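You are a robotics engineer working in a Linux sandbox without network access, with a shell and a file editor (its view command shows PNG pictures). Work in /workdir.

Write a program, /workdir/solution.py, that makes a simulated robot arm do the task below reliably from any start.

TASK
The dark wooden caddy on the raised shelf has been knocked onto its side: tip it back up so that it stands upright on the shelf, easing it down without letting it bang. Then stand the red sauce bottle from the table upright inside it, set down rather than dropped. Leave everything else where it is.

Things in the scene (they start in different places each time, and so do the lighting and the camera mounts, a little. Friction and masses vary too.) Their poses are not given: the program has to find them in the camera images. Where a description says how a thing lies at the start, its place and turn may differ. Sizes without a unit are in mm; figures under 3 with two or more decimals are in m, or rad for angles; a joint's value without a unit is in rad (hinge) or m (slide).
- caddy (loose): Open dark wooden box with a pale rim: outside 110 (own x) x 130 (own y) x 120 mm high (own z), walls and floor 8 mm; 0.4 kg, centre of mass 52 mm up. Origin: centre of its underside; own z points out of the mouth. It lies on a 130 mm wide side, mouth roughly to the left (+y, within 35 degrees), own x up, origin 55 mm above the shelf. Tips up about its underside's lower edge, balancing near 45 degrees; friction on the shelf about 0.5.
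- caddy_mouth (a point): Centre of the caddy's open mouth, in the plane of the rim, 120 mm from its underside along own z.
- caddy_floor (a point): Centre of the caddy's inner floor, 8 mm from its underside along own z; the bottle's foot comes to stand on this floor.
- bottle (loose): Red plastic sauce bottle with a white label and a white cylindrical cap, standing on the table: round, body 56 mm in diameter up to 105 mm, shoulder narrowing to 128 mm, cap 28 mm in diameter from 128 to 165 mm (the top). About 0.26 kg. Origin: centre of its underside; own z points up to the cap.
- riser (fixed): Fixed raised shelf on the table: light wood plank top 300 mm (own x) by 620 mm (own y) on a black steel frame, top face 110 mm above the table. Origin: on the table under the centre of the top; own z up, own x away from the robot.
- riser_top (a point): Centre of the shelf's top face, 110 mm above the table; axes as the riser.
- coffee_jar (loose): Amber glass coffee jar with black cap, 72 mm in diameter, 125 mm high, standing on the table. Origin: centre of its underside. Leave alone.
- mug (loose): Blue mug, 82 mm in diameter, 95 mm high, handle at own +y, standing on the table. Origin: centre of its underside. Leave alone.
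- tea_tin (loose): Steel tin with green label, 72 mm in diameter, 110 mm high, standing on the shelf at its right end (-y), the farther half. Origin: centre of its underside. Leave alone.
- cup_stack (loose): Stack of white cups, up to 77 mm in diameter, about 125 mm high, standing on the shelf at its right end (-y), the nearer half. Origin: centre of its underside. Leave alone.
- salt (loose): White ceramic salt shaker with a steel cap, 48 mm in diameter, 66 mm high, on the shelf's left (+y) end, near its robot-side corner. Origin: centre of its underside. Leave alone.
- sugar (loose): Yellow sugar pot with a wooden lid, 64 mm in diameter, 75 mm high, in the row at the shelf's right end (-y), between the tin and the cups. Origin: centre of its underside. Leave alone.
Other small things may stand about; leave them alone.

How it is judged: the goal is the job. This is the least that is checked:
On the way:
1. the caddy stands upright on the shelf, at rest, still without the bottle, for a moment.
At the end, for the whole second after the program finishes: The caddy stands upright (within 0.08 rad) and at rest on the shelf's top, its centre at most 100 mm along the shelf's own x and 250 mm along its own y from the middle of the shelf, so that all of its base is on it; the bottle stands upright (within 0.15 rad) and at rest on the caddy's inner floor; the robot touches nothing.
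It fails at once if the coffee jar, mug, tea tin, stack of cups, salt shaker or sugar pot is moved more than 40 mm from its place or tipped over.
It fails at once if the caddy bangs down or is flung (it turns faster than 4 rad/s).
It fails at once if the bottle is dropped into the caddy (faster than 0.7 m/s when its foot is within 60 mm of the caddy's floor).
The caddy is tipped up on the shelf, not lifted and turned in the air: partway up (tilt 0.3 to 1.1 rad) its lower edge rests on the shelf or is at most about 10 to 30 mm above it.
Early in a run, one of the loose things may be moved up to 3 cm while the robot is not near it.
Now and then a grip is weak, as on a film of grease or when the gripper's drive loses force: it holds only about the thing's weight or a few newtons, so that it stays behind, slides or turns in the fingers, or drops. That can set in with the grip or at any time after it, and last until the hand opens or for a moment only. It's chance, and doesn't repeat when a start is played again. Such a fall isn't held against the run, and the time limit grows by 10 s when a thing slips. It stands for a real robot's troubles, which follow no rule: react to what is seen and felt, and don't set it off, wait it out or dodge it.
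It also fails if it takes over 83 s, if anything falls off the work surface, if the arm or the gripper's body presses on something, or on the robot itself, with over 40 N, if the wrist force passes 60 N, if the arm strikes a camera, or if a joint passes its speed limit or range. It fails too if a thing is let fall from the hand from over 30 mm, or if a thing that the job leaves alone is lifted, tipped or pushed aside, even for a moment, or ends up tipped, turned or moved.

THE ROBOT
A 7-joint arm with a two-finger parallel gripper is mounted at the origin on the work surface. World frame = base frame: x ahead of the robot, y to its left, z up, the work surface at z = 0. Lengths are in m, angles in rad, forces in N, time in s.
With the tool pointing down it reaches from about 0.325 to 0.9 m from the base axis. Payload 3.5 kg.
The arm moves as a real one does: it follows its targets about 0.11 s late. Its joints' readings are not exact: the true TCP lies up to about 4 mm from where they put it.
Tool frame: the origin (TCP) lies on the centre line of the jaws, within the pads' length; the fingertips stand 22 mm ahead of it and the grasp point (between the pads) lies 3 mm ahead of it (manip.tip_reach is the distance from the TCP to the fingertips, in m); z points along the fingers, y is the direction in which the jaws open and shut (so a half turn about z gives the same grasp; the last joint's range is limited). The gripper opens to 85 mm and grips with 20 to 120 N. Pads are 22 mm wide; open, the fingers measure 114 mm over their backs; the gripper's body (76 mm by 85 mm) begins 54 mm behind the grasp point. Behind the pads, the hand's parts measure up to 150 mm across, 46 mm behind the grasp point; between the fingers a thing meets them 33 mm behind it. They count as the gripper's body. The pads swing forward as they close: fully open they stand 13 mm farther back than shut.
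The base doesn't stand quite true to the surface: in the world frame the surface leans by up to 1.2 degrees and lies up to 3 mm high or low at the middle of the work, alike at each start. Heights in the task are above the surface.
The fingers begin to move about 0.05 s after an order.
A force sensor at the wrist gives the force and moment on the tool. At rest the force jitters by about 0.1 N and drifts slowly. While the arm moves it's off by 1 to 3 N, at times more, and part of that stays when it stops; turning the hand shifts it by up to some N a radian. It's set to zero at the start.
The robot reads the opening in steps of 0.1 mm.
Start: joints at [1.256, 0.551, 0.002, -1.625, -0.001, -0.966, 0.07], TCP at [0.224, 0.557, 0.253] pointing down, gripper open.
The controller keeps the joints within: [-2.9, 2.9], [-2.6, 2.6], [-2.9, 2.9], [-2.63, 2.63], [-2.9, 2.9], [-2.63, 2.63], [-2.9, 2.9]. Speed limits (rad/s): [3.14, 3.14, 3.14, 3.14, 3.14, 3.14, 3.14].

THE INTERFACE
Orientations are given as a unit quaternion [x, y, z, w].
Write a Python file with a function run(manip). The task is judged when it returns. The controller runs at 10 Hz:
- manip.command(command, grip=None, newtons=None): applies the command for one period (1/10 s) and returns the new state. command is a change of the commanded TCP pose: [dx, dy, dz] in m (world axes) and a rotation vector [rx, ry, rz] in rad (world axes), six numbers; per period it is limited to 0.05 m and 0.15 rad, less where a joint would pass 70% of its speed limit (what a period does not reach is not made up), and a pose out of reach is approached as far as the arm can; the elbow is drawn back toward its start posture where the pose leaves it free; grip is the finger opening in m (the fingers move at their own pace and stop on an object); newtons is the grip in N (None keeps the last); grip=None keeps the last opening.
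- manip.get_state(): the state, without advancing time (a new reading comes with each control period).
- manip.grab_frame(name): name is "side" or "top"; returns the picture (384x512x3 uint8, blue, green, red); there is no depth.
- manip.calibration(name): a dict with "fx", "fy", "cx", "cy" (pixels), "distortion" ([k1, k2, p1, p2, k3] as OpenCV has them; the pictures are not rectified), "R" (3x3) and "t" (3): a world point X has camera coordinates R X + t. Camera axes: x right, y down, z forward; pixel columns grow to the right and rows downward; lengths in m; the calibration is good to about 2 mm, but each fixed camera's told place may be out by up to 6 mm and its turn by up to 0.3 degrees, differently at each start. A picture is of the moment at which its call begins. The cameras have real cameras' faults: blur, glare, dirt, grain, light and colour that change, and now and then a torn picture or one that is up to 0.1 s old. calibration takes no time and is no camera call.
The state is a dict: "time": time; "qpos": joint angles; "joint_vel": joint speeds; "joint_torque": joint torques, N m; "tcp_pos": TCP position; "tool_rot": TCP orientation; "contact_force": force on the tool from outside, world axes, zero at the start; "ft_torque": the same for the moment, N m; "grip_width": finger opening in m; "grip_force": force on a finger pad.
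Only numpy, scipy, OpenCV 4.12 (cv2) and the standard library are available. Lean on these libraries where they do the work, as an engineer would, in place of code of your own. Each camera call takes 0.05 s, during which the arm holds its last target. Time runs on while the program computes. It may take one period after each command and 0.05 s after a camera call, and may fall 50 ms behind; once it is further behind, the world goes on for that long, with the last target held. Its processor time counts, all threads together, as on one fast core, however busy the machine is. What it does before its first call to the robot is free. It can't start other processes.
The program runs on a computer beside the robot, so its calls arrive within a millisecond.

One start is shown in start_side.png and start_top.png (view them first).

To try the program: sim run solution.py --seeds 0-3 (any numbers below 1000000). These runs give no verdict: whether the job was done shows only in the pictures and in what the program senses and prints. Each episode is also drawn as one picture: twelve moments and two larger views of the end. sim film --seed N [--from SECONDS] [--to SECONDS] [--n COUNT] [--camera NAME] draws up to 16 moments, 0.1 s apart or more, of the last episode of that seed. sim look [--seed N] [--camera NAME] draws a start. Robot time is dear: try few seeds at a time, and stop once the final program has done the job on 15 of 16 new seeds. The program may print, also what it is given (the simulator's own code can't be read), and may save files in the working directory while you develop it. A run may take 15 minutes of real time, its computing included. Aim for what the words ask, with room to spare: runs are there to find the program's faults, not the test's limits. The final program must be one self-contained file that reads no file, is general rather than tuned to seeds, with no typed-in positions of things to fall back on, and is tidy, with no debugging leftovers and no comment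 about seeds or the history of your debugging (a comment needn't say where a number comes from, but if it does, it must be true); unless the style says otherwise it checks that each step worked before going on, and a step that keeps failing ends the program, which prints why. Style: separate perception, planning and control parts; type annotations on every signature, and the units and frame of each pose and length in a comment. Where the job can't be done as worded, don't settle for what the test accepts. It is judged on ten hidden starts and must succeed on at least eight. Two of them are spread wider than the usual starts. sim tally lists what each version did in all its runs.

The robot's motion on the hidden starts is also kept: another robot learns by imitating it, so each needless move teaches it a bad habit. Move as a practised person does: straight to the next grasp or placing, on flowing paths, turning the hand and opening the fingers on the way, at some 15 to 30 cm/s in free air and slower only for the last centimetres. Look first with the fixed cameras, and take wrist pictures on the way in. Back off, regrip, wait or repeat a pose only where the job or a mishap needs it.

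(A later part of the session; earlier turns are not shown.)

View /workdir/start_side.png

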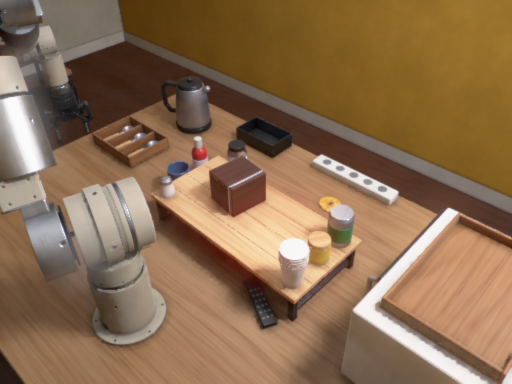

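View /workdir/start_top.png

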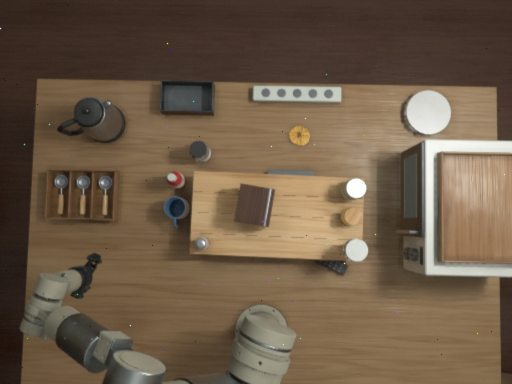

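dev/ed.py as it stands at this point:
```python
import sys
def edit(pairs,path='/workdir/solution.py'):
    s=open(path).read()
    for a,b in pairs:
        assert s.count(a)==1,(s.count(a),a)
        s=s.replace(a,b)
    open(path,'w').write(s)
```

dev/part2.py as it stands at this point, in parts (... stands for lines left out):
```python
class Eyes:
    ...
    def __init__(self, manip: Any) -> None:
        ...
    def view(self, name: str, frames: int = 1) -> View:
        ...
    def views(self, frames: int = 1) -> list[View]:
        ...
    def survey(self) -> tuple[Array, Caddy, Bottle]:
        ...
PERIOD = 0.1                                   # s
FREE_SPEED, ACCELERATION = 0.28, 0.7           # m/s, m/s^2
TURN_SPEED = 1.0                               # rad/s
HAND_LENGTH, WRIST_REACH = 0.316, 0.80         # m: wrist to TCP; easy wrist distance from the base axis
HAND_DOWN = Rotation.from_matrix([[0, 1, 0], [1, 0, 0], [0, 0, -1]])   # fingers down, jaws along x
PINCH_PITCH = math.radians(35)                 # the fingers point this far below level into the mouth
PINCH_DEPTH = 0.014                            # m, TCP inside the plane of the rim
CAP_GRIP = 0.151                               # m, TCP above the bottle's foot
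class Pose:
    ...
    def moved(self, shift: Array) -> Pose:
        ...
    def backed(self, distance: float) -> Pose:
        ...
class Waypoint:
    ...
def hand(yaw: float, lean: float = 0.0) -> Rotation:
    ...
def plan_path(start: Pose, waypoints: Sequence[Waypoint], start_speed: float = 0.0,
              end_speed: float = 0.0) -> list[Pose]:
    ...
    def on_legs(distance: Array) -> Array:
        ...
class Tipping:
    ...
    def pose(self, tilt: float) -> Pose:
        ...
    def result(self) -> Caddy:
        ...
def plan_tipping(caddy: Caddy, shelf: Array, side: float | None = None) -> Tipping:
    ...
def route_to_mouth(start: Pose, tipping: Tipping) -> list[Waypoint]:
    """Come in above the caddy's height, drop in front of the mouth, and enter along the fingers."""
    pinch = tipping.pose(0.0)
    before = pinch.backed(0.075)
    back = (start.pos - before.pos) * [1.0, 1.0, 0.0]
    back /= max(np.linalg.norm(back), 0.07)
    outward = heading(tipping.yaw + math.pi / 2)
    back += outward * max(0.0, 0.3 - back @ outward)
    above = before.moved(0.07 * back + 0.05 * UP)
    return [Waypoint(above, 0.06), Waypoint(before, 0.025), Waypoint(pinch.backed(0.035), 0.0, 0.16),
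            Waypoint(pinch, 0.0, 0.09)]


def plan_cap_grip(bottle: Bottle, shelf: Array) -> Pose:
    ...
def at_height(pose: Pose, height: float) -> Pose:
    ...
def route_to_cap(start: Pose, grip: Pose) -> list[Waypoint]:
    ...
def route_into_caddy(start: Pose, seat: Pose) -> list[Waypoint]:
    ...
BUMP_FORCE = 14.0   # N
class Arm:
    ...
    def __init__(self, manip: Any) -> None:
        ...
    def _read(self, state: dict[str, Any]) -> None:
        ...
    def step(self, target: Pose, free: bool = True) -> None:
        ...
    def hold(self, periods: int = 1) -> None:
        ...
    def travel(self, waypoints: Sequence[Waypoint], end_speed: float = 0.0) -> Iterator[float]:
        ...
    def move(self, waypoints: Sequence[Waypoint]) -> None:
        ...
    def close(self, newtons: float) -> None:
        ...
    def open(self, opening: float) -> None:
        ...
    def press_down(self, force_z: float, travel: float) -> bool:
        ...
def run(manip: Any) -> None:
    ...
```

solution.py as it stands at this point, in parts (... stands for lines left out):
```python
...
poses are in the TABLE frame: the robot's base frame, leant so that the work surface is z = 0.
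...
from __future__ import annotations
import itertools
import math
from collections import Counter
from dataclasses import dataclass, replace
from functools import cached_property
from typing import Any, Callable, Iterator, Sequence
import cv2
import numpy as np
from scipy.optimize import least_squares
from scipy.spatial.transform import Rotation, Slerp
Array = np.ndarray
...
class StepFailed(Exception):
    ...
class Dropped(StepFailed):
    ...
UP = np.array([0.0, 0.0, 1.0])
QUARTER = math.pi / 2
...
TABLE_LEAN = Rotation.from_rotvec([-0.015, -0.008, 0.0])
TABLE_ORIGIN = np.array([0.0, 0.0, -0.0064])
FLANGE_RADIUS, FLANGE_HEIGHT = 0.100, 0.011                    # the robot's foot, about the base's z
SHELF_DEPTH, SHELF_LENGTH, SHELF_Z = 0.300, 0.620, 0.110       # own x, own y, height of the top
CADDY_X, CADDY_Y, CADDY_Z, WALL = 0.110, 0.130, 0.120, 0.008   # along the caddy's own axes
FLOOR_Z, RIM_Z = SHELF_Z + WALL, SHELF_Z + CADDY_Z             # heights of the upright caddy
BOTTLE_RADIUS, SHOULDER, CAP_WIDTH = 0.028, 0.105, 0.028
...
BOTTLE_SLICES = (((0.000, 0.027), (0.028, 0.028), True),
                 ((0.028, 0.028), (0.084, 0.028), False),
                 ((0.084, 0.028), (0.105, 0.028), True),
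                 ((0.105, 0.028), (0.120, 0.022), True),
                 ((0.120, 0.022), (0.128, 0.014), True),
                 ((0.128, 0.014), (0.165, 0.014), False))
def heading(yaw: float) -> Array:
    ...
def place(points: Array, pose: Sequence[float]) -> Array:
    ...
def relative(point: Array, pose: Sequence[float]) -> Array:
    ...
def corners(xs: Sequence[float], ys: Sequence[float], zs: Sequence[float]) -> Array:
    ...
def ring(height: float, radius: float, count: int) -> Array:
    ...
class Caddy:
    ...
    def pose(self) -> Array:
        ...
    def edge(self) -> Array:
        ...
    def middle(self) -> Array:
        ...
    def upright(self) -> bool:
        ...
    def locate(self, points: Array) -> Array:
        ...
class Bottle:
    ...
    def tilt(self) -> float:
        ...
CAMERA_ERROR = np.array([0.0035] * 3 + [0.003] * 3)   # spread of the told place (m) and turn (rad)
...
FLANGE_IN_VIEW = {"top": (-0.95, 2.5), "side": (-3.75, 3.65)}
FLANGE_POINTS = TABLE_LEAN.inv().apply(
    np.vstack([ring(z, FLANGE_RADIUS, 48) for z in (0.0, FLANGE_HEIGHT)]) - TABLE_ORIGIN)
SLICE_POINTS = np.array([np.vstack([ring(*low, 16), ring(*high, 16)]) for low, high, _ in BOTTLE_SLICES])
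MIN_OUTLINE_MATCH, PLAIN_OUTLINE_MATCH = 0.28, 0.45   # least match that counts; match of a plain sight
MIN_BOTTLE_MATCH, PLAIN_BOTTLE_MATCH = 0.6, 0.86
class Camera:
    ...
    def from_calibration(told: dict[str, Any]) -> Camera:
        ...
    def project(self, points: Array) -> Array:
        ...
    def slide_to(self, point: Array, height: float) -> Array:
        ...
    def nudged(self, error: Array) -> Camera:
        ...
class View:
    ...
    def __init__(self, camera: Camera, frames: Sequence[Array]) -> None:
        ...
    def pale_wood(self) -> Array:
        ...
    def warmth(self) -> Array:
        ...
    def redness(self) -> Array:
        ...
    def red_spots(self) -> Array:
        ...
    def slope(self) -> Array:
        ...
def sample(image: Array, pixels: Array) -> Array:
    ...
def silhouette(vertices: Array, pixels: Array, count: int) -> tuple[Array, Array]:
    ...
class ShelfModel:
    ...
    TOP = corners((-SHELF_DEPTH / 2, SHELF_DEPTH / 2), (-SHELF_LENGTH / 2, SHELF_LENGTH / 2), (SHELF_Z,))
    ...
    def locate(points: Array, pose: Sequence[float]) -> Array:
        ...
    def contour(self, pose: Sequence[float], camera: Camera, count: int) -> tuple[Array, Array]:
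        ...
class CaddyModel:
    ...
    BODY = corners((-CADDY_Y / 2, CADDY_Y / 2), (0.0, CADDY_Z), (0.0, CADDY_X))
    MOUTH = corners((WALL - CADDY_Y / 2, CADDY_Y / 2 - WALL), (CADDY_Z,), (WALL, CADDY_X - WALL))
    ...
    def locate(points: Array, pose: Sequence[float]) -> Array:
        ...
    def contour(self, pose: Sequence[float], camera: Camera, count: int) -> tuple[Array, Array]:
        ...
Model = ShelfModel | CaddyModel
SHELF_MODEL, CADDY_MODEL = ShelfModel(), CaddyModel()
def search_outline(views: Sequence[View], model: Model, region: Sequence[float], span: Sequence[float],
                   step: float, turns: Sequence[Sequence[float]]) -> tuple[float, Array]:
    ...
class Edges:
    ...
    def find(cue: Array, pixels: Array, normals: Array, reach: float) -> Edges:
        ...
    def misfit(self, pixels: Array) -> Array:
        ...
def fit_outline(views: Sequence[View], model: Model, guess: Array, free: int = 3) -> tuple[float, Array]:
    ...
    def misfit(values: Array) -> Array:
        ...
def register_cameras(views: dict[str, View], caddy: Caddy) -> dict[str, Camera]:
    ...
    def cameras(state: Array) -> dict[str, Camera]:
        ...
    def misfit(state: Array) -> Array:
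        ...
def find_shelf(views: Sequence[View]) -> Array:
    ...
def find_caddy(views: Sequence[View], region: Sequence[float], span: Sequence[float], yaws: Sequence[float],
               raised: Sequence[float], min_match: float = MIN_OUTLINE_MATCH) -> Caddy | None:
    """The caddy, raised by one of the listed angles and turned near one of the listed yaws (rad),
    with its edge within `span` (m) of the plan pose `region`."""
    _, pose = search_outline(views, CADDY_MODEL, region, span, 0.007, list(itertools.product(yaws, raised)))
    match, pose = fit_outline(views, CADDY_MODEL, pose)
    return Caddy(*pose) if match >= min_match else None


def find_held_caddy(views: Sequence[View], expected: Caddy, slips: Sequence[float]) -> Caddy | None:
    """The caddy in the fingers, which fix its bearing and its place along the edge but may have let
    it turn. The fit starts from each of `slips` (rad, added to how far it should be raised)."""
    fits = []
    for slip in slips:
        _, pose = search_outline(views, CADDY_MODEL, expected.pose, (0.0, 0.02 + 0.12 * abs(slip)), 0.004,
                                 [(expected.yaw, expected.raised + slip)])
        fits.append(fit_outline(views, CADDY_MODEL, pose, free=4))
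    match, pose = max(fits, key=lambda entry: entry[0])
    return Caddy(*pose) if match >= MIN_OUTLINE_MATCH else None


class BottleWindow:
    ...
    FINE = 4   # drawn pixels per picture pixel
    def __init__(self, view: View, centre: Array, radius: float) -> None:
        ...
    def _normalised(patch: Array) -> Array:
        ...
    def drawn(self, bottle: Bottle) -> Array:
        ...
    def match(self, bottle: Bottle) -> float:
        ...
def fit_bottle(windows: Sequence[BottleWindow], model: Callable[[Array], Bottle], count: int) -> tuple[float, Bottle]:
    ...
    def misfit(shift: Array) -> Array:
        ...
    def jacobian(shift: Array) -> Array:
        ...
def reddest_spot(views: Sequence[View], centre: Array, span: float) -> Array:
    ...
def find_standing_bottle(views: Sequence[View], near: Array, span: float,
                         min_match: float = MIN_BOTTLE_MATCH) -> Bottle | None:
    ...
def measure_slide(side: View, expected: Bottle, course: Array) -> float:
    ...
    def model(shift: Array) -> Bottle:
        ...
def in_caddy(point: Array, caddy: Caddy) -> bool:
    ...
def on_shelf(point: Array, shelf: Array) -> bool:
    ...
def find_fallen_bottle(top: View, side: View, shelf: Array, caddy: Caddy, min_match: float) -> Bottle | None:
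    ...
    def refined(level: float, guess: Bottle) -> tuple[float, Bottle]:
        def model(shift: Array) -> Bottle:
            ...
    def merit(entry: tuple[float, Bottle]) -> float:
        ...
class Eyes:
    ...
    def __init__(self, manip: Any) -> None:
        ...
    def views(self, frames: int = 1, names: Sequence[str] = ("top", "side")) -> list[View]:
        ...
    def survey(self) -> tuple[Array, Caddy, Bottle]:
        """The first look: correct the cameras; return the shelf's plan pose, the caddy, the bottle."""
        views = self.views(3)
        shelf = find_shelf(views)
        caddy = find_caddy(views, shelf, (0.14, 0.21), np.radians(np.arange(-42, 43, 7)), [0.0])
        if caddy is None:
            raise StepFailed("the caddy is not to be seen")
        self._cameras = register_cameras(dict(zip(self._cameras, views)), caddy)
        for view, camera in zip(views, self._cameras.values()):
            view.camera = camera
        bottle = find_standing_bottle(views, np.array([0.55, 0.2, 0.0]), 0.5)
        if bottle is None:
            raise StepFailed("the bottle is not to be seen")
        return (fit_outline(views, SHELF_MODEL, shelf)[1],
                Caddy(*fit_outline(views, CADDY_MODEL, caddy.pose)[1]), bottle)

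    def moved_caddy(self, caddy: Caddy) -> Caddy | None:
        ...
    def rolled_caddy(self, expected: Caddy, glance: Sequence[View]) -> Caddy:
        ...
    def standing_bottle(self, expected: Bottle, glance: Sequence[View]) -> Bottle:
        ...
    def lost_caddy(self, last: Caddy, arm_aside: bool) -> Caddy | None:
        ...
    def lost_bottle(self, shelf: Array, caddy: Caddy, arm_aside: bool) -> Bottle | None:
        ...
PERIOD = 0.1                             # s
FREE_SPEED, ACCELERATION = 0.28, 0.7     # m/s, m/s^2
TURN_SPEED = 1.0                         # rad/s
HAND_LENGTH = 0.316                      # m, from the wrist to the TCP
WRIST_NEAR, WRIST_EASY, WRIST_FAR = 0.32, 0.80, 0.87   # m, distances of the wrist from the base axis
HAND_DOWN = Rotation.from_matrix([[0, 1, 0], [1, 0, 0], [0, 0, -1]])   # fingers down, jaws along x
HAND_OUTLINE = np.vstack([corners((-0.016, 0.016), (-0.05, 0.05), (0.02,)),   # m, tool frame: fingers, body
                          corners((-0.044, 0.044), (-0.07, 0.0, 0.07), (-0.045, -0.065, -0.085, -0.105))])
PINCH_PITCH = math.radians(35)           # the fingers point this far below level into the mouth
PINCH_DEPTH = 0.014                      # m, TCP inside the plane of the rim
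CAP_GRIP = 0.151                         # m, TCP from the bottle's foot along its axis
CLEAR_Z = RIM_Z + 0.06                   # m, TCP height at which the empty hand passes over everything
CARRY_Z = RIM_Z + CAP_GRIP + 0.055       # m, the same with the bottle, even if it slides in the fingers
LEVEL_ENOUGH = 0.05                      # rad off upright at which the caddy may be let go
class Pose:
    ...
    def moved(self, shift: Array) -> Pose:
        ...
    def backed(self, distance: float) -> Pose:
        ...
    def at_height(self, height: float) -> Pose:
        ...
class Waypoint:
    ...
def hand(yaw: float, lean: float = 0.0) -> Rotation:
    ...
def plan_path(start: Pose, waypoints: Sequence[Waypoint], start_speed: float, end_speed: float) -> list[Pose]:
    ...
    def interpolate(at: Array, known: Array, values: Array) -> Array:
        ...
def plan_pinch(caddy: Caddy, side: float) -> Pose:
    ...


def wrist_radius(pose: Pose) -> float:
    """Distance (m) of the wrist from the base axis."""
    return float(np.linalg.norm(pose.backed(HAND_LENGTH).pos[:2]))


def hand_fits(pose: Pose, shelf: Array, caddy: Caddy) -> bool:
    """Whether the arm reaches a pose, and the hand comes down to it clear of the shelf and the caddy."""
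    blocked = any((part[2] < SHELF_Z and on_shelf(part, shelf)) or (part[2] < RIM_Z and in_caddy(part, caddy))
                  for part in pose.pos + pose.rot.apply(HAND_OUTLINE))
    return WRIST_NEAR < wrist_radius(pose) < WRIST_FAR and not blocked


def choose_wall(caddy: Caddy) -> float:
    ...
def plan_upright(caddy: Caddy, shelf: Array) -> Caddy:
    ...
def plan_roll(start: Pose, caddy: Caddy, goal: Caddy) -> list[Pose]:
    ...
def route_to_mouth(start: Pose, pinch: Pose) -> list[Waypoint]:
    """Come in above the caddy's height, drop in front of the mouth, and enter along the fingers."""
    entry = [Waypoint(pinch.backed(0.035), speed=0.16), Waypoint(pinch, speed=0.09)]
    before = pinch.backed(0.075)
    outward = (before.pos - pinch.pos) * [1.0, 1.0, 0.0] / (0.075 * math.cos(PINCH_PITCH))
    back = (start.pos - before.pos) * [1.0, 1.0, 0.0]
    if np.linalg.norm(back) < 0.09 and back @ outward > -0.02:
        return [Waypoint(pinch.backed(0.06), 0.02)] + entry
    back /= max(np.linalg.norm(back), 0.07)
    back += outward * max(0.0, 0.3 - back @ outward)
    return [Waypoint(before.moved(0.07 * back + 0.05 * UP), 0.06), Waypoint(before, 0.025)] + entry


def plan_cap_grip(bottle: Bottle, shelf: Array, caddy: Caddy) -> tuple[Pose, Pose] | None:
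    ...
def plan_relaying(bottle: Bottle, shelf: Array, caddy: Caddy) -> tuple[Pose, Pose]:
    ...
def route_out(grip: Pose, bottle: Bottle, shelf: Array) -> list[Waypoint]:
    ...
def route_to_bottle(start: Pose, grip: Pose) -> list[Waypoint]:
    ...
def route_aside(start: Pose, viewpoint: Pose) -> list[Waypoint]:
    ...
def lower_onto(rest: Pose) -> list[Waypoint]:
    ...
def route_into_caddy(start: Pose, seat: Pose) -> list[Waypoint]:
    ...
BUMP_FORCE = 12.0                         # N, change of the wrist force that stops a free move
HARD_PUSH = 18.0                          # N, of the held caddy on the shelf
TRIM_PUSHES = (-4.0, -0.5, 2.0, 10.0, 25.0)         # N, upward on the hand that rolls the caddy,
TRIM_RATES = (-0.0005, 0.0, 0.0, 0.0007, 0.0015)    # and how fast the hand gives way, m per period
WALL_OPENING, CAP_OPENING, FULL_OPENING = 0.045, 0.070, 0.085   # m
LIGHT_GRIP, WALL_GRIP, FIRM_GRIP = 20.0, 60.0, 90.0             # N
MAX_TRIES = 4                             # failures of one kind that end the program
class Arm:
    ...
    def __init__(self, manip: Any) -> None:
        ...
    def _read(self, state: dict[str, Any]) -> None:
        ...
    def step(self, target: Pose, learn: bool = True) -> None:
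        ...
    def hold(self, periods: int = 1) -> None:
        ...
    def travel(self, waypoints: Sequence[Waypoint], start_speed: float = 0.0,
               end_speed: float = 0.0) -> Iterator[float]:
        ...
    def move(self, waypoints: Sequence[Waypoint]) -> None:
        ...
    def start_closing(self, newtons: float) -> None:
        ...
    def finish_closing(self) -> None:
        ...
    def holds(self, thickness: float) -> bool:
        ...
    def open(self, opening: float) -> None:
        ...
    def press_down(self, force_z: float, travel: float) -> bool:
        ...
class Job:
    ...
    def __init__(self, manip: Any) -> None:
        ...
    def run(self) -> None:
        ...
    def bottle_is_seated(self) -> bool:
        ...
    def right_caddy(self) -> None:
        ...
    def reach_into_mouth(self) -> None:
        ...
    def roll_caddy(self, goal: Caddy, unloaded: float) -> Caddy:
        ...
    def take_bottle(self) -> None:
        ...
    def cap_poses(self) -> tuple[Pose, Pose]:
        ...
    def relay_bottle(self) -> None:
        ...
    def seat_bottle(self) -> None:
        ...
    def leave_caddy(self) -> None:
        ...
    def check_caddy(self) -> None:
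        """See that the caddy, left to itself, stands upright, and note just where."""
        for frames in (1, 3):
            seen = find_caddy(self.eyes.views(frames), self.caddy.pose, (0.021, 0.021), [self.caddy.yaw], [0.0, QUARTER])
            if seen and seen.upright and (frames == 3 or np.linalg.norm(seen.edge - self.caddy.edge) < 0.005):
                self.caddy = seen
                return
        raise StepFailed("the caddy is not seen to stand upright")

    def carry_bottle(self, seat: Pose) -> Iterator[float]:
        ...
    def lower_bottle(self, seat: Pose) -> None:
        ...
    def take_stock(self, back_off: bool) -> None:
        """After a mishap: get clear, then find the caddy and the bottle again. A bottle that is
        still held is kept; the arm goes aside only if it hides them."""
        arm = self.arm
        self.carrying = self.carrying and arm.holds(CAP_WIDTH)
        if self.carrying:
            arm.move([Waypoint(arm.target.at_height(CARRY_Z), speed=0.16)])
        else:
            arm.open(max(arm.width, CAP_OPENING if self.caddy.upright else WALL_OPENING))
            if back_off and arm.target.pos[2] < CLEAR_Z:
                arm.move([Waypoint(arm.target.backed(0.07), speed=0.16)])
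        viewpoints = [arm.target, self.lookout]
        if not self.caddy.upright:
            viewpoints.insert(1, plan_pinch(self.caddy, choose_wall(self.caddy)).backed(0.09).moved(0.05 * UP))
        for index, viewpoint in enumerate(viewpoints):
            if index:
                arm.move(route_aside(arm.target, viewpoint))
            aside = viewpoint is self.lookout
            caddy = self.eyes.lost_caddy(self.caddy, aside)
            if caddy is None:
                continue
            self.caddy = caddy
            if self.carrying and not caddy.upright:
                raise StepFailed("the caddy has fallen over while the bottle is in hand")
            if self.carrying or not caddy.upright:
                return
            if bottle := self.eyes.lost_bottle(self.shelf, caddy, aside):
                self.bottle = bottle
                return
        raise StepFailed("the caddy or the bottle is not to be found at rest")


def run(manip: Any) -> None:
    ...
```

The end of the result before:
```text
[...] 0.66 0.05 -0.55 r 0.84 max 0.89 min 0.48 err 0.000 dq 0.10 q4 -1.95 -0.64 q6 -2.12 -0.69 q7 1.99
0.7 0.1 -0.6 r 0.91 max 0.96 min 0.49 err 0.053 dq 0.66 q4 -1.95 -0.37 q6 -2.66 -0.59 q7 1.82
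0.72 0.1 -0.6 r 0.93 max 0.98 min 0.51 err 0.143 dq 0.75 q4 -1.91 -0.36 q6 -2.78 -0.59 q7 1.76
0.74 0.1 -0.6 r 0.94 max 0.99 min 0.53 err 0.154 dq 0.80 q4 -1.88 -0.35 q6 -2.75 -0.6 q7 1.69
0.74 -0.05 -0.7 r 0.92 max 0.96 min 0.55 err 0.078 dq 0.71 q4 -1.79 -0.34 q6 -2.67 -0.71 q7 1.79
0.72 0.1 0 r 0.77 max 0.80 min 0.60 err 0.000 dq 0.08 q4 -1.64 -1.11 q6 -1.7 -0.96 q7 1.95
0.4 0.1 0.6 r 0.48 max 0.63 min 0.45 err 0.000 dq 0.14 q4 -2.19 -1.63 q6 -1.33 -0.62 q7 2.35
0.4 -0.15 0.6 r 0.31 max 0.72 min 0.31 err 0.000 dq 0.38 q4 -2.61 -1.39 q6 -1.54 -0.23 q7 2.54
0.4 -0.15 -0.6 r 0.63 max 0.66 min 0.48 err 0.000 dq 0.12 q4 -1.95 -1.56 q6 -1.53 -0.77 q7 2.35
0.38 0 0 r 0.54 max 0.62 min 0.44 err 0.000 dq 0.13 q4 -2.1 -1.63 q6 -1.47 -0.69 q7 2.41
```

```bash
cd /workdir/dev; cat > e8.py <<'E'
from ed import edit
s=open('/workdir/solution.py').read()
def span(a,b): return s[s.index(a):s.index(b)]
edit([
('''def find_held_caddy(''','''def refit_lying_caddy(views: Sequence[View], caddy: Caddy) -> Caddy:
    """Refine the lying caddy's pose. Turned near 45 degrees, either of two sides may hold the mouth;
    the unequal lengths of the sides then decide."""
    guesses = [caddy.pose]
    if abs(caddy.yaw) > 0.65:
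        yaw = caddy.yaw - math.copysign(QUARTER, caddy.yaw)
        edge = caddy.edge + CADDY_Z / 2 * (heading(caddy.yaw + QUARTER) - heading(yaw + QUARTER))
        guesses.append(np.array([edge[0], edge[1], yaw, 0.0]))
    return Caddy(*max((fit_outline(views, CADDY_MODEL, guess) for guess in guesses), key=lambda entry: entry[0])[1])


def find_held_caddy('''),
('''        return (fit_outline(views, SHELF_MODEL, shelf)[1],
                Caddy(*fit_outline(views, CADDY_MODEL, caddy.pose)[1]), bottle)
''','''        return fit_outline(views, SHELF_MODEL, shelf)[1], refit_lying_caddy(views, caddy), bottle
'''),
('''def hand_fits(''','''def within_reach(pose: Pose) -> Pose:
    """A pose whose fingers point to the right, swung steeper about the jaws if the wrist is too far out."""
    steeper = (Pose(pose.pos, pose.rot * Rotation.from_euler("y", angle)) for angle in np.arange(0.0, 0.5, 0.02))
    return next((trial for trial in steeper if wrist_radius(trial) < WRIST_FAR), pose)


def hand_fits('''),
('''    entry = [Waypoint(pinch.backed(0.035), speed=0.16), Waypoint(pinch, speed=0.09)]
''','''    entry = [Waypoint(within_reach(pinch.backed(0.035)), speed=0.16), Waypoint(pinch, speed=0.09)]
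'''),
('''[Waypoint(pinch.backed(0.06), 0.02)]''','''[Waypoint(within_reach(pinch.backed(0.06)), 0.02)]'''),
('''    return [Waypoint(before.moved(0.07 * back + 0.05 * UP), 0.06), Waypoint(before, 0.025)] + entry
''','''    above = before.moved(0.07 * back + 0.05 * UP)
    return [Waypoint(within_reach(above), 0.06), Waypoint(within_reach(before), 0.025)] + entry
'''),
('''            viewpoints.insert(1, plan_pinch(self.caddy, choose_wall(self.caddy)).backed(0.09).moved(0.05 * UP))
''','''            pinch = plan_pinch(self.caddy, choose_wall(self.caddy))
            viewpoints.insert(1, within_reach(pinch.backed(0.09).moved(0.05 * UP)))
'''),
('''            seen = find_caddy(self.eyes.views(frames), self.caddy.pose, (0.021, 0.021), [self.caddy.yaw], [0.0, QUARTER])
            if seen and seen.upright and (frames == 3 or np.linalg.norm(seen.edge - self.caddy.edge) < 0.005):
''','''            views = self.eyes.views(frames)
            seen = find_caddy(views, self.caddy.pose, (0.021, 0.021), [self.caddy.yaw], [0.0, QUARTER])
            if seen and seen.upright and (frames == 3 or np.linalg.norm(seen.edge - self.caddy.edge) < 0.008):
'''),
])
E
python3 e8.py; OMP_NUM_THREADS=1 python3 t4.py | tail -10; cd ..; awk 'length>120{print FILENAME": "FNR}' solution.py; wc -l solution.py; sed -n '520,1260p' solution.py
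```

```text
0.66 0.05 -0.55 r 0.84 max 0.87 min 0.48 err 0.000 dq 0.10 q4 -1.95 -0.74 q6 -2.08 -0.69 q7 1.99
0.7 0.1 -0.6 r 0.91 max 0.91 min 0.49 err 0.000 dq 0.11 q4 -1.95 -0.45 q6 -2.16 -0.6 q7 1.82
0.72 0.1 -0.6 r 0.93 max 0.97 min 0.51 err 0.057 dq 1.04 q4 -1.91 -0.31 q6 -2.62 -0.6 q7 1.76
0.74 0.1 -0.6 r 0.94 max 0.99 min 0.53 err 0.154 dq 0.80 q4 -1.88 -0.35 q6 -2.75 -0.6 q7 1.69
0.74 -0.05 -0.7 r 0.92 max 0.96 min 0.55 err 0.053 dq 0.92 q4 -1.79 -0.36 q6 -2.61 -0.72 q7 1.8
0.72 0.1 0 r 0.77 max 0.80 min 0.60 err 0.000 dq 0.08 q4 -1.64 -1.11 q6 -1.7 -0.96 q7 1.95
0.4 0.1 0.6 r 0.48 max 0.63 min 0.45 err 0.000 dq 0.14 q4 -2.19 -1.63 q6 -1.33 -0.62 q7 2.35
0.4 -0.15 0.6 r 0.31 max 0.72 min 0.31 err 0.000 dq 0.38 q4 -2.61 -1.39 q6 -1.54 -0.23 q7 2.54
0.4 -0.15 -0.6 r 0.63 max 0.66 min 0.48 err 0.000 dq 0.12 q4 -1.95 -1.56 q6 -1.53 -0.77 q7 2.35
0.38 0 0 r 0.54 max 0.62 min 0.44 err 0.000 dq 0.13 q4 -2.1 -1.63 q6 -1.47 -0.69 q7 2.41
1227 solution.py
    """The bottle wherever it has come to rest: standing or lying on the table or the shelf,
    standing or leaning in the caddy, or lying across its rim."""
    spot = reddest_spot([top], np.array([0.55, 0.1, SHOULDER]), 0.6)
    guesses = []
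    for level in (0.0, SHELF_Z, FLOOR_Z, RIM_Z):
        axes = [] if level == RIM_Z else [UP]
        if level != FLOOR_Z:
            axes += [heading(yaw) for yaw in np.linspace(0.0, 2 * math.pi, 20, endpoint=False)]
        for axis, red_at in itertools.product(axes, (SHOULDER, 0.014)):
            red = top.camera.slide_to(spot, level + (red_at if axis[2] else BOTTLE_RADIUS))
            bottle = Bottle(red - red_at * axis, axis)
            middle = bottle.foot + 0.06 * axis
            support = FLOOR_Z if in_caddy(middle, caddy) else SHELF_Z if on_shelf(middle, shelf) else 0.0
            if support == min(level, FLOOR_Z):
                windows = [BottleWindow(view, red, 0.14) for view in (top, side)]
                guesses.append((windows[0].match(bottle) + 0.5 * windows[1].match(bottle), level, bottle))

    def refined(level: float, guess: Bottle) -> tuple[float, Bottle]:
        def model(shift: Array) -> Bottle:
            """shift[:2] moves the shoulder; the rest swings the bottle about it."""
            axis = guess.axis
            if not axis[2]:
                axis = heading(math.atan2(axis[1], axis[0]) + shift[2] / 0.1)
            elif len(shift) == 4:
                axis = Rotation.from_rotvec(np.append(shift[2:], 0.0) / 0.1).apply(UP)
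            foot = guess.foot + SHOULDER * (guess.axis - axis) + np.append(shift[:2], 0.0)
            return Bottle(np.append(foot[:2], level + BOTTLE_RADIUS * math.hypot(*axis[:2])), axis)

        windows = [BottleWindow(view, guess.foot + 0.07 * guess.axis, 0.10) for view in (top, side)]
        return fit_bottle(windows, model, 3 if not guess.axis[2] else 4 if level == FLOOR_Z else 2)

    def merit(entry: tuple[float, Bottle]) -> float:
        """The red parts look much alike end for end; the cap, as white as the label, tells."""
        match, bottle = entry
        points = bottle.foot + np.array([[0.14, 0.155], [0.05, 0.065]])[:, :, None] * bottle.axis
        cap, label = sample(top.blue, top.camera.project(points)).mean(axis=1)
        return match + 0.2 * min(1.0, cap / (label + 1.0))

    guesses.sort(key=lambda entry: -entry[0])
    match, bottle = max((refined(level, guess) for _, level, guess in guesses[:4]), key=merit, default=(0.0, None))
    return bottle if match >= min_match else None


class Eyes:
    """The two fixed cameras, and the looks that the job takes with them."""

    def __init__(self, manip: Any) -> None:
        self._manip = manip
        self._cameras = {name: Camera.from_calibration(manip.calibration(name)) for name in ("top", "side")}

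    def views(self, frames: int = 1, names: Sequence[str] = ("top", "side")) -> list[View]:
        return [View(self._cameras[name], [self._manip.grab_frame(name) for _ in range(frames)]) for name in names]

    def survey(self) -> tuple[Array, Caddy, Bottle]:
        """The first look: correct the cameras; return the shelf's plan pose, the caddy, the bottle."""
        views = self.views(3)
        shelf = find_shelf(views)
        caddy = find_caddy(views, shelf, (0.14, 0.21), np.radians(np.arange(-42, 43, 7)), [0.0])
        if caddy is None:
            raise StepFailed("the caddy is not to be seen")
        self._cameras = register_cameras(dict(zip(self._cameras, views)), caddy)
        for view, camera in zip(views, self._cameras.values()):
            view.camera = camera
        bottle = find_standing_bottle(views, np.array([0.55, 0.2, 0.0]), 0.5)
        if bottle is None:
            raise StepFailed("the bottle is not to be seen")
        return fit_outline(views, SHELF_MODEL, shelf)[1], refit_lying_caddy(views, caddy), bottle

    def moved_caddy(self, caddy: Caddy) -> Caddy | None:
        """The lying caddy's new pose if it is no longer where it was. One glance usually tells."""
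        for frames, names in ((1, ("top",)), (3, ("top", "side"))):
            seen = find_caddy(self.views(frames, names), caddy.pose, (0.049, 0.049),
                              caddy.yaw + np.linspace(-0.3, 0.3, 7), [0.0])
            if seen and np.linalg.norm(seen.edge - caddy.edge) < 0.004 and abs(seen.yaw - caddy.yaw) < 0.06:
                return None
        if seen is None:
            raise StepFailed("the caddy is not to be seen")
        return seen

    def rolled_caddy(self, expected: Caddy, glance: Sequence[View]) -> Caddy:
        """The held caddy after a roll. Unless the glance shows it upright, a longer look decides."""
        seen = find_held_caddy(glance, expected, [0.0])
        if seen is None or abs(seen.raised - QUARTER) > LEVEL_ENOUGH:
            seen = find_held_caddy(self.views(3), expected, np.linspace(-0.6, 0.36, 9))
        if seen is None:
            raise StepFailed("the caddy is not to be seen")
        return seen

    def standing_bottle(self, expected: Bottle, glance: Sequence[View]) -> Bottle:
        """The bottle near where it stood, from a longer look unless the glance shows it plainly."""
        seen = (find_standing_bottle(glance, expected.foot, 0.049, PLAIN_BOTTLE_MATCH)
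                or find_standing_bottle(self.views(3), expected.foot, 0.049))
        if seen is None:
            raise StepFailed("the bottle is not where it stood")
        return seen

    def lost_caddy(self, last: Caddy, arm_aside: bool) -> Caddy | None:
        """The caddy, lying or upright, after a mishap. Unless the arm is aside, only a plain sight counts."""
        return find_caddy(self.views(3), last.pose, (0.07, 0.07), last.yaw + np.linspace(-0.6, 0.6, 11),
                          [0.0, QUARTER], MIN_OUTLINE_MATCH if arm_aside else PLAIN_OUTLINE_MATCH)

    def lost_bottle(self, shelf: Array, caddy: Caddy, arm_aside: bool) -> Bottle | None:
        """The bottle once it is at rest after a mishap. Unless the arm is aside, only a plain sight
        counts: part of it can pass for another pose."""
        before = None
        for _ in range(15):
            seen = find_fallen_bottle(*self.views(3), shelf, caddy, 0.78 if arm_aside else PLAIN_BOTTLE_MATCH)
            if seen is None or (before and np.linalg.norm(seen.foot - before.foot) < 0.003):
                return seen
            before = seen
        return None


# ======================================================================================
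# Planning
# ======================================================================================

PERIOD = 0.1                             # s
FREE_SPEED, ACCELERATION = 0.28, 0.7     # m/s, m/s^2
TURN_SPEED = 1.0                         # rad/s
HAND_LENGTH = 0.316                      # m, from the wrist to the TCP
WRIST_NEAR, WRIST_EASY, WRIST_FAR = 0.32, 0.80, 0.87   # m, distances of the wrist from the base axis
HAND_DOWN = Rotation.from_matrix([[0, 1, 0], [1, 0, 0], [0, 0, -1]])   # fingers down, jaws along x
HAND_OUTLINE = np.vstack([corners((-0.016, 0.016), (-0.05, 0.05), (0.02,)),   # m, tool frame: fingers, body
                          corners((-0.044, 0.044), (-0.07, 0.0, 0.07), (-0.045, -0.065, -0.085, -0.105))])
PINCH_PITCH = math.radians(35)           # the fingers point this far below level into the mouth
PINCH_DEPTH = 0.014                      # m, TCP inside the plane of the rim
CAP_GRIP = 0.151                         # m, TCP from the bottle's foot along its axis
CLEAR_Z = RIM_Z + 0.06                   # m, TCP height at which the empty hand passes over everything
CARRY_Z = RIM_Z + CAP_GRIP + 0.055       # m, the same with the bottle, even if it slides in the fingers
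LEVEL_ENOUGH = 0.05                      # rad off upright at which the caddy may be let go


@dataclass(frozen=True)
class Pose:
    """A TCP pose in the table frame (m)."""
    pos: Array
    rot: Rotation

    def moved(self, shift: Array) -> Pose:
        return Pose(self.pos + shift, self.rot)

    def backed(self, distance: float) -> Pose:
        """Drawn back by `distance` (m) along the fingers."""
        return self.moved(-distance * self.rot.apply(UP))

    def at_height(self, height: float) -> Pose:
        """Moved straight up or down to `height` (m)."""
        return self.moved((height - self.pos[2]) * UP)


@dataclass(frozen=True)
class Waypoint:
    """The path cuts this corner from `blend` (m) before it; `speed` (m/s) limits the leg to it."""
    pose: Pose
    blend: float = 0.0
    speed: float = FREE_SPEED


def hand(yaw: float, lean: float = 0.0) -> Rotation:
    """Jaws level at `yaw`; the fingers swung by `lean` from straight down, about the jaws (rad)."""
    return Rotation.from_euler("xz", [lean, yaw]) * HAND_DOWN


def plan_path(start: Pose, waypoints: Sequence[Waypoint], start_speed: float, end_speed: float) -> list[Pose]:
    """One pose per control period along a path with rounded corners and ramped speed (m/s)."""
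    knots = np.array([start.pos] + [w.pose.pos for w in waypoints])
    rots = Rotation.concatenate([start.rot] + [w.pose.rot for w in waypoints])
    legs = np.maximum(np.linalg.norm(np.diff(knots, axis=0), axis=1),
                      0.02 * (rots[1:] * rots[:-1].inv()).magnitude() + 1e-5)
    marks = np.append(0.0, np.cumsum(legs))
    along = np.linspace(0.0, marks[-1], 400)

    def interpolate(at: Array, known: Array, values: Array) -> Array:
        return np.column_stack([np.interp(at, known, column) for column in values.T])

    points = interpolate(along, marks, knots)
    blends = [0.0] + [w.blend for w in waypoints[:-1]] + [0.0]
    for i in range(1, len(waypoints)):
        before = blends[i] * min(1.0, legs[i - 1] / (blends[i - 1] + blends[i] + 1e-9))
        after = blends[i] * min(1.0, legs[i] / (blends[i] + blends[i + 1] + 1e-9))
        inside = (along > marks[i] - before) & (along < marks[i] + after)
        u = ((along[inside] - marks[i] + before) / (before + after + 1e-9))[:, None]
        enter, leave = interpolate(np.array([marks[i] - before, marks[i] + after]), marks, knots)
        points[inside] = (1 - u) ** 2 * enter + 2 * u * (1 - u) * knots[i] + u ** 2 * leave

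    # The hand's turn is spread over each leg with a soft start and finish.
    leg = np.minimum(np.searchsorted(marks, along, side="right") - 1, len(legs) - 1)
    share = (along - marks[leg]) / legs[leg]
    turned = np.minimum(marks[leg] + legs[leg] * share ** 2 * (3 - 2 * share), marks[-1])
    turn_at = Slerp(marks, rots)
    turns = turn_at(turned)

    steps = np.diff(points, axis=0)
    angles = (turns[1:] * turns[:-1].inv()).magnitude()
    lengths = np.maximum(np.linalg.norm(steps, axis=1), 0.02 * angles + 1e-9)
    bends = np.linalg.norm(np.diff(steps / lengths[:, None], axis=0), axis=1) / lengths[1:]
    limit = np.array([w.speed for w in waypoints])[leg]
    limit[1:-1] = np.minimum(limit[1:-1], np.sqrt(1.5 * ACCELERATION / (bends + 1e-9)))
    limit[1:] = np.minimum(limit[1:], TURN_SPEED * lengths / (angles + 1e-9))
    limit[0], limit[-1] = start_speed, min(end_speed, limit[-1])
    gain = 2 * ACCELERATION * np.append(0.0, np.cumsum(lengths))
    squared = np.minimum(np.minimum.accumulate(limit ** 2 - gain) + gain,
                         np.minimum.accumulate((limit ** 2 + gain)[::-1])[::-1] - gain)
    speeds = np.sqrt(np.maximum(squared, 1e-12))
    times = np.append(0.0, np.cumsum(2 * lengths / (speeds[1:] + speeds[:-1])))

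    ticks = np.linspace(0.0, times[-1], math.ceil(times[-1] / PERIOD) + 1)[1:]
    return list(map(Pose, interpolate(ticks, times, points), turn_at(np.interp(ticks, times, turned))))


def plan_pinch(caddy: Caddy, side: float) -> Pose:
    """The grip on the lying caddy's farther (`side` +1) or nearer (-1) wall, at the mouth."""
    point = np.array([side * (CADDY_Y - WALL) / 2, CADDY_Z - PINCH_DEPTH, CADDY_X / 2 + 0.002])
    return Pose(caddy.locate(point), hand(caddy.yaw, PINCH_PITCH - QUARTER))


def wrist_radius(pose: Pose) -> float:
    """Distance (m) of the wrist from the base axis."""
    return float(np.linalg.norm(pose.backed(HAND_LENGTH).pos[:2]))


def within_reach(pose: Pose) -> Pose:
    """A pose whose fingers point to the right, swung steeper about the jaws if the wrist is too far out."""
    steeper = (Pose(pose.pos, pose.rot * Rotation.from_euler("y", angle)) for angle in np.arange(0.0, 0.5, 0.02))
    return next((trial for trial in steeper if wrist_radius(trial) < WRIST_FAR), pose)


def hand_fits(pose: Pose, shelf: Array, caddy: Caddy) -> bool:
    """Whether the arm reaches a pose, and the hand comes down to it clear of the shelf and the caddy."""
    blocked = any((part[2] < SHELF_Z and on_shelf(part, shelf)) or (part[2] < RIM_Z and in_caddy(part, caddy))
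                  for part in pose.pos + pose.rot.apply(HAND_OUTLINE))
    return WRIST_NEAR < wrist_radius(pose) < WRIST_FAR and not blocked


def choose_wall(caddy: Caddy) -> float:
    """The farther wall, away from the salt, unless that stretches the arm."""
    return 1.0 if wrist_radius(plan_pinch(caddy, 1.0)) < WRIST_EASY else -1.0


def plan_upright(caddy: Caddy, shelf: Array) -> Caddy:
    """Where the caddy is to stand: as it rolls, but drawn along if that would leave it near an
    edge of the shelf or the row of things at its right end."""
    natural = relative(caddy.middle, shelf)[:2]
    shift = np.clip(natural, [-0.055, -0.105], [0.055, 0.12]) - natural
    x, y, _ = place(np.append(shift, 0.0), (caddy.x, caddy.y, shelf[2]))
    return Caddy(x, y, caddy.yaw, QUARTER)


def plan_roll(start: Pose, caddy: Caddy, goal: Caddy) -> list[Pose]:
    """One pose per period for the hand that rolls the caddy on its edge to `goal`. The arc sinks a
    little and runs a little long, so that for all the give in the grip the edge stays on the shelf
    and the underside ends flat."""
    angle = (goal.raised - caddy.raised) * 1.012
    pivot = caddy.edge if angle > 0 else caddy.locate(CADDY_X * UP)
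    poses = []
    for time in np.linspace(0.0, 1.0, round(2.5 * math.sqrt(abs(angle)) / PERIOD) + 2)[1:]:
< truncated lines 269-411 >
...ething."""
        before = self._sent
        shift = target.pos - self._error[:3] - before.pos
        turn = (Rotation.from_rotvec(-self._error[3:]) * target.rot * before.rot.inv()).as_rotvec()
        shift *= 0.049 / max(np.linalg.norm(shift), 0.049)
        turn *= 0.149 / max(np.linalg.norm(turn), 0.149)
        command = TABLE_LEAN.apply([shift, turn]).ravel()
        self._read(self._manip.command(command, grip=self.opening, newtons=self._newtons))
        self._sent, self.target = Pose(before.pos + shift, Rotation.from_rotvec(turn) * before.rot), target
        if learn:   # the arm runs one period behind what is sent
            error = np.append(self.pose.pos - before.pos, (self.pose.rot * before.rot.inv()).as_rotvec())
            self._error += 0.25 * (error - self._error)

    def hold(self, periods: int = 1) -> None:
        for _ in range(periods):
            self.step(self.target, learn=False)

    def travel(self, waypoints: Sequence[Waypoint], start_speed: float = 0.0,
               end_speed: float = 0.0) -> Iterator[float]:
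        """Follow the waypoints, yielding the straight distance (m) still to go after each period."""
        forces = [self.force]
        for pose in plan_path(self.target, waypoints, start_speed, end_speed):
            self.step(pose)
            yield float(np.linalg.norm(waypoints[-1].pose.pos - pose.pos))
            if len(forces) > 3 and np.linalg.norm(self.force - np.median(forces[-12:], axis=0)) > BUMP_FORCE:
                self.step(self.pose, learn=False)
                raise StepFailed("the hand bumped into something")
            forces.append(self.force)

    def move(self, waypoints: Sequence[Waypoint]) -> None:
        for _ in self.travel(waypoints):
            pass

    def start_closing(self, newtons: float) -> None:
        self.opening, self._newtons = 0.0, newtons
        self.step(self.target)

    def finish_closing(self) -> None:
        """Wait until the pads press or the fingers stop."""
        for _ in range(10):
            width = self.width
            self.hold()
            if self.pad_force > 0.6 * self._newtons or width - self.width < 0.001:
                break

    def holds(self, thickness: float) -> bool:
        """Whether something about `thickness` (m) wide is between the fingers."""
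        return self.opening == 0.0 and abs(self.width - thickness) < 0.004

    def open(self, opening: float) -> None:
        """Let go: return once the fingers have parted enough for the hand to leave."""
        parted = min(self.width + 0.012, opening - 0.002)
        self.opening = opening
        for _ in range(8):
            self.hold()
            if self.width >= parted:
                break

    def press_down(self, force_z: float, travel: float) -> bool:
        """Creep down by at most `travel` (m); whether the upward force came to pass `force_z` (N)."""
        for _ in range(round(travel / 0.001)):
            if self.force[2] > force_z:
                break
            self.step(self.target.moved(-0.001 * UP), learn=False)
        return bool(self.force[2] > force_z)


class Job:
    """The steps of the task, each checked, and what is known of the scene between them."""

    def __init__(self, manip: Any) -> None:
        self.eyes, self.arm = Eyes(manip), Arm(manip)
        self.lookout = self.arm.target.at_height(CLEAR_Z + 0.02)   # the arm hides nothing from here
        self.shelf, self.caddy, self.bottle = self.eyes.survey()
        self.carrying = False

    def run(self) -> None:
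        """Do what is left to do; after a failed step, look again and go on from what is seen."""
        failures: Counter[str] = Counter()
        dropped = False
        while True:
            try:
                if failures:
                    self.take_stock(back_off=not dropped)
                if not self.caddy.upright:
                    self.right_caddy()
                if not self.bottle_is_seated():
                    if not self.carrying:
                        self.take_bottle()
                    self.seat_bottle()
                self.leave_caddy()
                return
            except StepFailed as failure:
                dropped = isinstance(failure, Dropped)
                failures[str(failure)] += 1
                if failures[str(failure)] == MAX_TRIES:
                    raise
                print(f"Trying again: {failure}.")

    def bottle_is_seated(self) -> bool:
        foot = self.bottle.foot
        return in_caddy(foot, self.caddy) and foot[2] < FLOOR_Z + 0.02 and self.bottle.tilt < 0.12

    def right_caddy(self) -> None:
        """Pinch the caddy's wall, roll it upright, and let go once it is seen to stand flat."""
        arm = self.arm
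        self.reach_into_mouth()
        arm.start_closing(WALL_GRIP)
        unloaded = arm.force[2]
        arm.finish_closing()
        if not arm.holds(WALL):
            raise StepFailed("the fingers missed the caddy's wall")
        for _ in range(MAX_TRIES):
            expected = self.roll_caddy(plan_upright(self.caddy, self.shelf), unloaded)
            glance = self.eyes.views()
            self.caddy = self.eyes.rolled_caddy(expected, glance)
            if abs(self.caddy.raised - QUARTER) <= LEVEL_ENOUGH:
                break
            print("The caddy does not stand flat yet; rolling it on.")
        else:
            raise StepFailed("the caddy will not stand flat")
        self.caddy = replace(self.caddy, raised=QUARTER)
        arm.open(WALL_OPENING)
        self.bottle = self.eyes.standing_bottle(self.bottle, glance)

    def reach_into_mouth(self) -> None:
        """Bring the fingers astride the wall, with a last glance in case the caddy was moved."""
        arm, side = self.arm, choose_wall(self.caddy)
        arm.opening = WALL_OPENING
        way = arm.travel(route_to_mouth(arm.target, plan_pinch(self.caddy, side)))
        next(left for left in way if left < 0.095)
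        if moved := self.eyes.moved_caddy(self.caddy):
            self.caddy = moved
            way = arm.travel(route_to_mouth(arm.target, plan_pinch(self.caddy, side)))
        for _ in way:
            pass

    def roll_caddy(self, goal: Caddy, unloaded: float) -> Caddy:
        """Roll the held caddy toward `goal`, trimming the hand's height so that the shelf bears most
        of the weight, and return where it should now be. `unloaded` is the upward wrist force (N)
        with an empty hand."""
        arm, start = self.arm, self.arm.target
        trim = 0.0   # m, upward
        for pose in plan_roll(start, self.caddy, goal):
            for waited in range(15):   # the roll waits while the caddy presses hard
                push = arm.force[2] - unloaded   # N; minus the caddy's weight when it hangs free
                trim = max(trim + np.interp(push, TRIM_PUSHES, TRIM_RATES), -0.03)
                arm.step(pose.moved(trim * UP), learn=push < 6.0)
                if not arm.holds(WALL):
                    raise StepFailed("the caddy slipped from the fingers")
                if arm.force[2] - unloaded < HARD_PUSH:
                    break
            else:
                raise StepFailed("the caddy jammed")
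            raised = self.caddy.raised + (pose.rot * start.rot.inv()).as_rotvec() @ heading(goal.yaw)
            if waited and raised > 1.0:   # it may have come down flat early
                break
        arm.press_down(unloaded - 1.0, 0.015)
        return replace(goal, raised=raised)

    def take_bottle(self) -> None:
        """Grip the bottle by its cap; the caddy is checked while the fingers close."""
        arm = self.arm
        if plan_cap_grip(self.bottle, self.shelf, self.caddy) is None:
            self.relay_bottle()
        grip, _ = self.cap_poses()
        lying = self.bottle.tilt > 0.8
        for _ in arm.travel(route_to_bottle(arm.target, grip)):
            if arm.pose.pos[2] > RIM_Z + 0.025:
                arm.opening = CAP_OPENING
        arm.start_closing(FIRM_GRIP if lying else LIGHT_GRIP)
        if not in_caddy(grip.pos, self.caddy):
            self.check_caddy()
        arm.finish_closing()
        if not arm.holds(CAP_WIDTH):
            raise StepFailed("the fingers missed the bottle's cap")
        self.carrying = True
        if way_out := route_out(grip, self.bottle, self.shelf):
            arm.move(way_out)

    def cap_poses(self) -> tuple[Pose, Pose]:
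        poses = plan_cap_grip(self.bottle, self.shelf, self.caddy)
        if poses is None:
            raise StepFailed("the hand cannot get at the bottle's cap")
        return poses

    def relay_bottle(self) -> None:
        """Move a fallen bottle whose cap is out of reach onto the free part of the shelf."""
        arm = self.arm
        grip, rest = plan_relaying(self.bottle, self.shelf, self.caddy)
        arm.opening = FULL_OPENING
        arm.move(route_to_bottle(arm.target, grip))
        arm.start_closing(2 * LIGHT_GRIP)
        unloaded = arm.force[2]
        arm.finish_closing()
        if not arm.holds(2 * BOTTLE_RADIUS):
            raise StepFailed("the fingers missed the bottle's body")
        way_out = route_out(grip, self.bottle, self.shelf)
        lifted = (way_out[-1].pose if way_out else grip).at_height(CLEAR_Z)
        for _ in arm.travel(way_out + [Waypoint(lifted, 0.04), Waypoint(rest.at_height(CLEAR_Z), 0.04),
                                       *lower_onto(rest)]):
            if not arm.holds(2 * BOTTLE_RADIUS):
                raise Dropped("the bottle slipped from the fingers")
        arm.press_down(unloaded + 1.0, 0.02)
        arm.open(FULL_OPENING)
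        arm.move([Waypoint(arm.target.at_height(CLEAR_Z))])
        self.take_stock(back_off=False)

    def seat_bottle(self) -> None:
        """Set the held bottle down in the caddy, let go, and see that it stands there."""
        self.lower_bottle(self.cap_poses()[1])
        self.arm.open(CAP_OPENING)
        self.carrying = False
        self.leave_caddy()
        for frames in (1, 3):
            seen = find_standing_bottle(self.eyes.views(frames, ("side",)), self.caddy.middle, 0.028)
            if seen and np.linalg.norm(seen.foot - self.caddy.middle) < 0.022:
                return
        raise StepFailed("the bottle is not seen to stand in the caddy")

    def leave_caddy(self) -> None:
        """Lift the open hand off the seated bottle's cap, unless it is clear already."""
        height = FLOOR_Z + CAP_GRIP + 0.065
        if self.arm.target.pos[2] < height - 0.01:
            self.arm.move([Waypoint(self.arm.target.at_height(height))])

    def check_caddy(self) -> None:
        """See that the caddy, left to itself, stands upright, and note just where."""
        for frames in (1, 3):
            views = self.eyes.views(frames)
            seen = find_caddy(views, self.caddy.pose, (0.021, 0.021), [self.caddy.yaw], [0.0, QUARTER])
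            if seen and seen.upright and (frames == 3 or np.linalg.norm(seen.edge - self.caddy.edge) < 0.008):
                self.caddy = seen
                return
        raise StepFailed("the caddy is not seen to stand upright")

    def carry_bottle(self, seat: Pose) -> Iterator[float]:
        """Travel to just above `seat` as `Arm.travel` does. A glance on the way shows whether the
        bottle has slid down in the fingers; if so, the hand stops that much higher."""
        arm = self.arm
        way = arm.travel(route_into_caddy(arm.target, seat), end_speed=0.01)
        for left in way:
            yield left
            ahead = (seat.pos - arm.target.pos) * [1.0, 1.0, 0.0]
            if arm.target.pos[2] > CARRY_Z - 0.005 and np.linalg.norm(ahead) < 0.11:
                axis = (arm.pose.rot * seat.rot.inv()).apply(UP)
                slide = measure_slide(self.eyes.views(1, ("side",))[0], Bottle(arm.pose.pos - CAP_GRIP * axis, axis),
                                      ahead / np.linalg.norm(ahead))
                if slide > 0.002:
                    seat = seat.moved(min(slide + 0.005, 0.035) * UP)
                    way = arm.travel(route_into_caddy(arm.target, seat), start_speed=0.2, end_speed=0.01)
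                break
        yield from way

    def lower_bottle(self, seat: Pose) -> None:
        """Carry the held bottle into the caddy and lower it until the floor takes its weight."""
        arm = self.arm
        forces = [arm.force[2]]   # N, upward at the wrist, while the bottle hangs
        for left in self.carry_bottle(seat):
            if not arm.holds(CAP_WIDTH):
                raise Dropped("the bottle slipped from the fingers")
            if left < 0.04 and len(forces) > 8 and arm.force[2] > np.median(forces[-8:]) + 4.0:
                arm.step(arm.pose, learn=False)   # it may have slid down in the fingers and touched early
                break
            forces.append(arm.force[2])
        if not arm.press_down(np.median(forces[-8:]) + 2.5, arm.target.pos[2] - seat.pos[2] + 0.015):
            self.carrying = False
            raise StepFailed("the caddy's floor was not felt")

    def take_stock(self, back_off: bool) -> None:
        """After a mishap: get clear, then find the caddy and the bottle again. A bottle that is
        still held is kept; the arm goes aside only if it hides them."""
        arm = self.arm
        self.carrying = self.carrying and arm.holds(CAP_WIDTH)
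        if self.carrying:
            arm.move([Waypoint(arm.target.at_height(CARRY_Z), speed=0.16)])
        else:
            arm.open(max(arm.width, CAP_OPENING if self.caddy.upright else WALL_OPENING))
            if back_off and arm.target.pos[2] < CLEAR_Z:
                arm.move([Waypoint(arm.target.backed(0.07), speed=0.16)])
        viewpoints = [arm.target, self.lookout]
        if not self.caddy.upright:
            pinch = plan_pinch(self.caddy, choose_wall(self.caddy))
            viewpoints.insert(1, within_reach(pinch.backed(0.09).moved(0.05 * UP)))
        for index, viewpoint in enumerate(viewpoints):
            if index:
                arm.move(route_aside(arm.target, viewpoint))
            aside = viewpoint is self.lookout
            caddy = self.eyes.lost_caddy(self.caddy, aside)
            if caddy is None:
                continue
            self.caddy = caddy
            if self.carrying and not caddy.upright:
                raise StepFailed("the caddy has fallen over while the bottle is in hand")
            if self.carrying or not caddy.upright:
                return
            if bottle := self.eyes.lost_bottle(self.shelf, caddy, aside):
                self.bottle = bottle
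                return
        raise StepFailed("the caddy or the bottle is not to be found at rest")


def run(manip: Any) -> None:
    """Do the job, or say why it could not be done."""
    try:
        Job(manip).run()
        print("Done: the bottle stands in the upright caddy.")
    except StepFailed as failure:
        print(f"Stopping: {failure}.")
```

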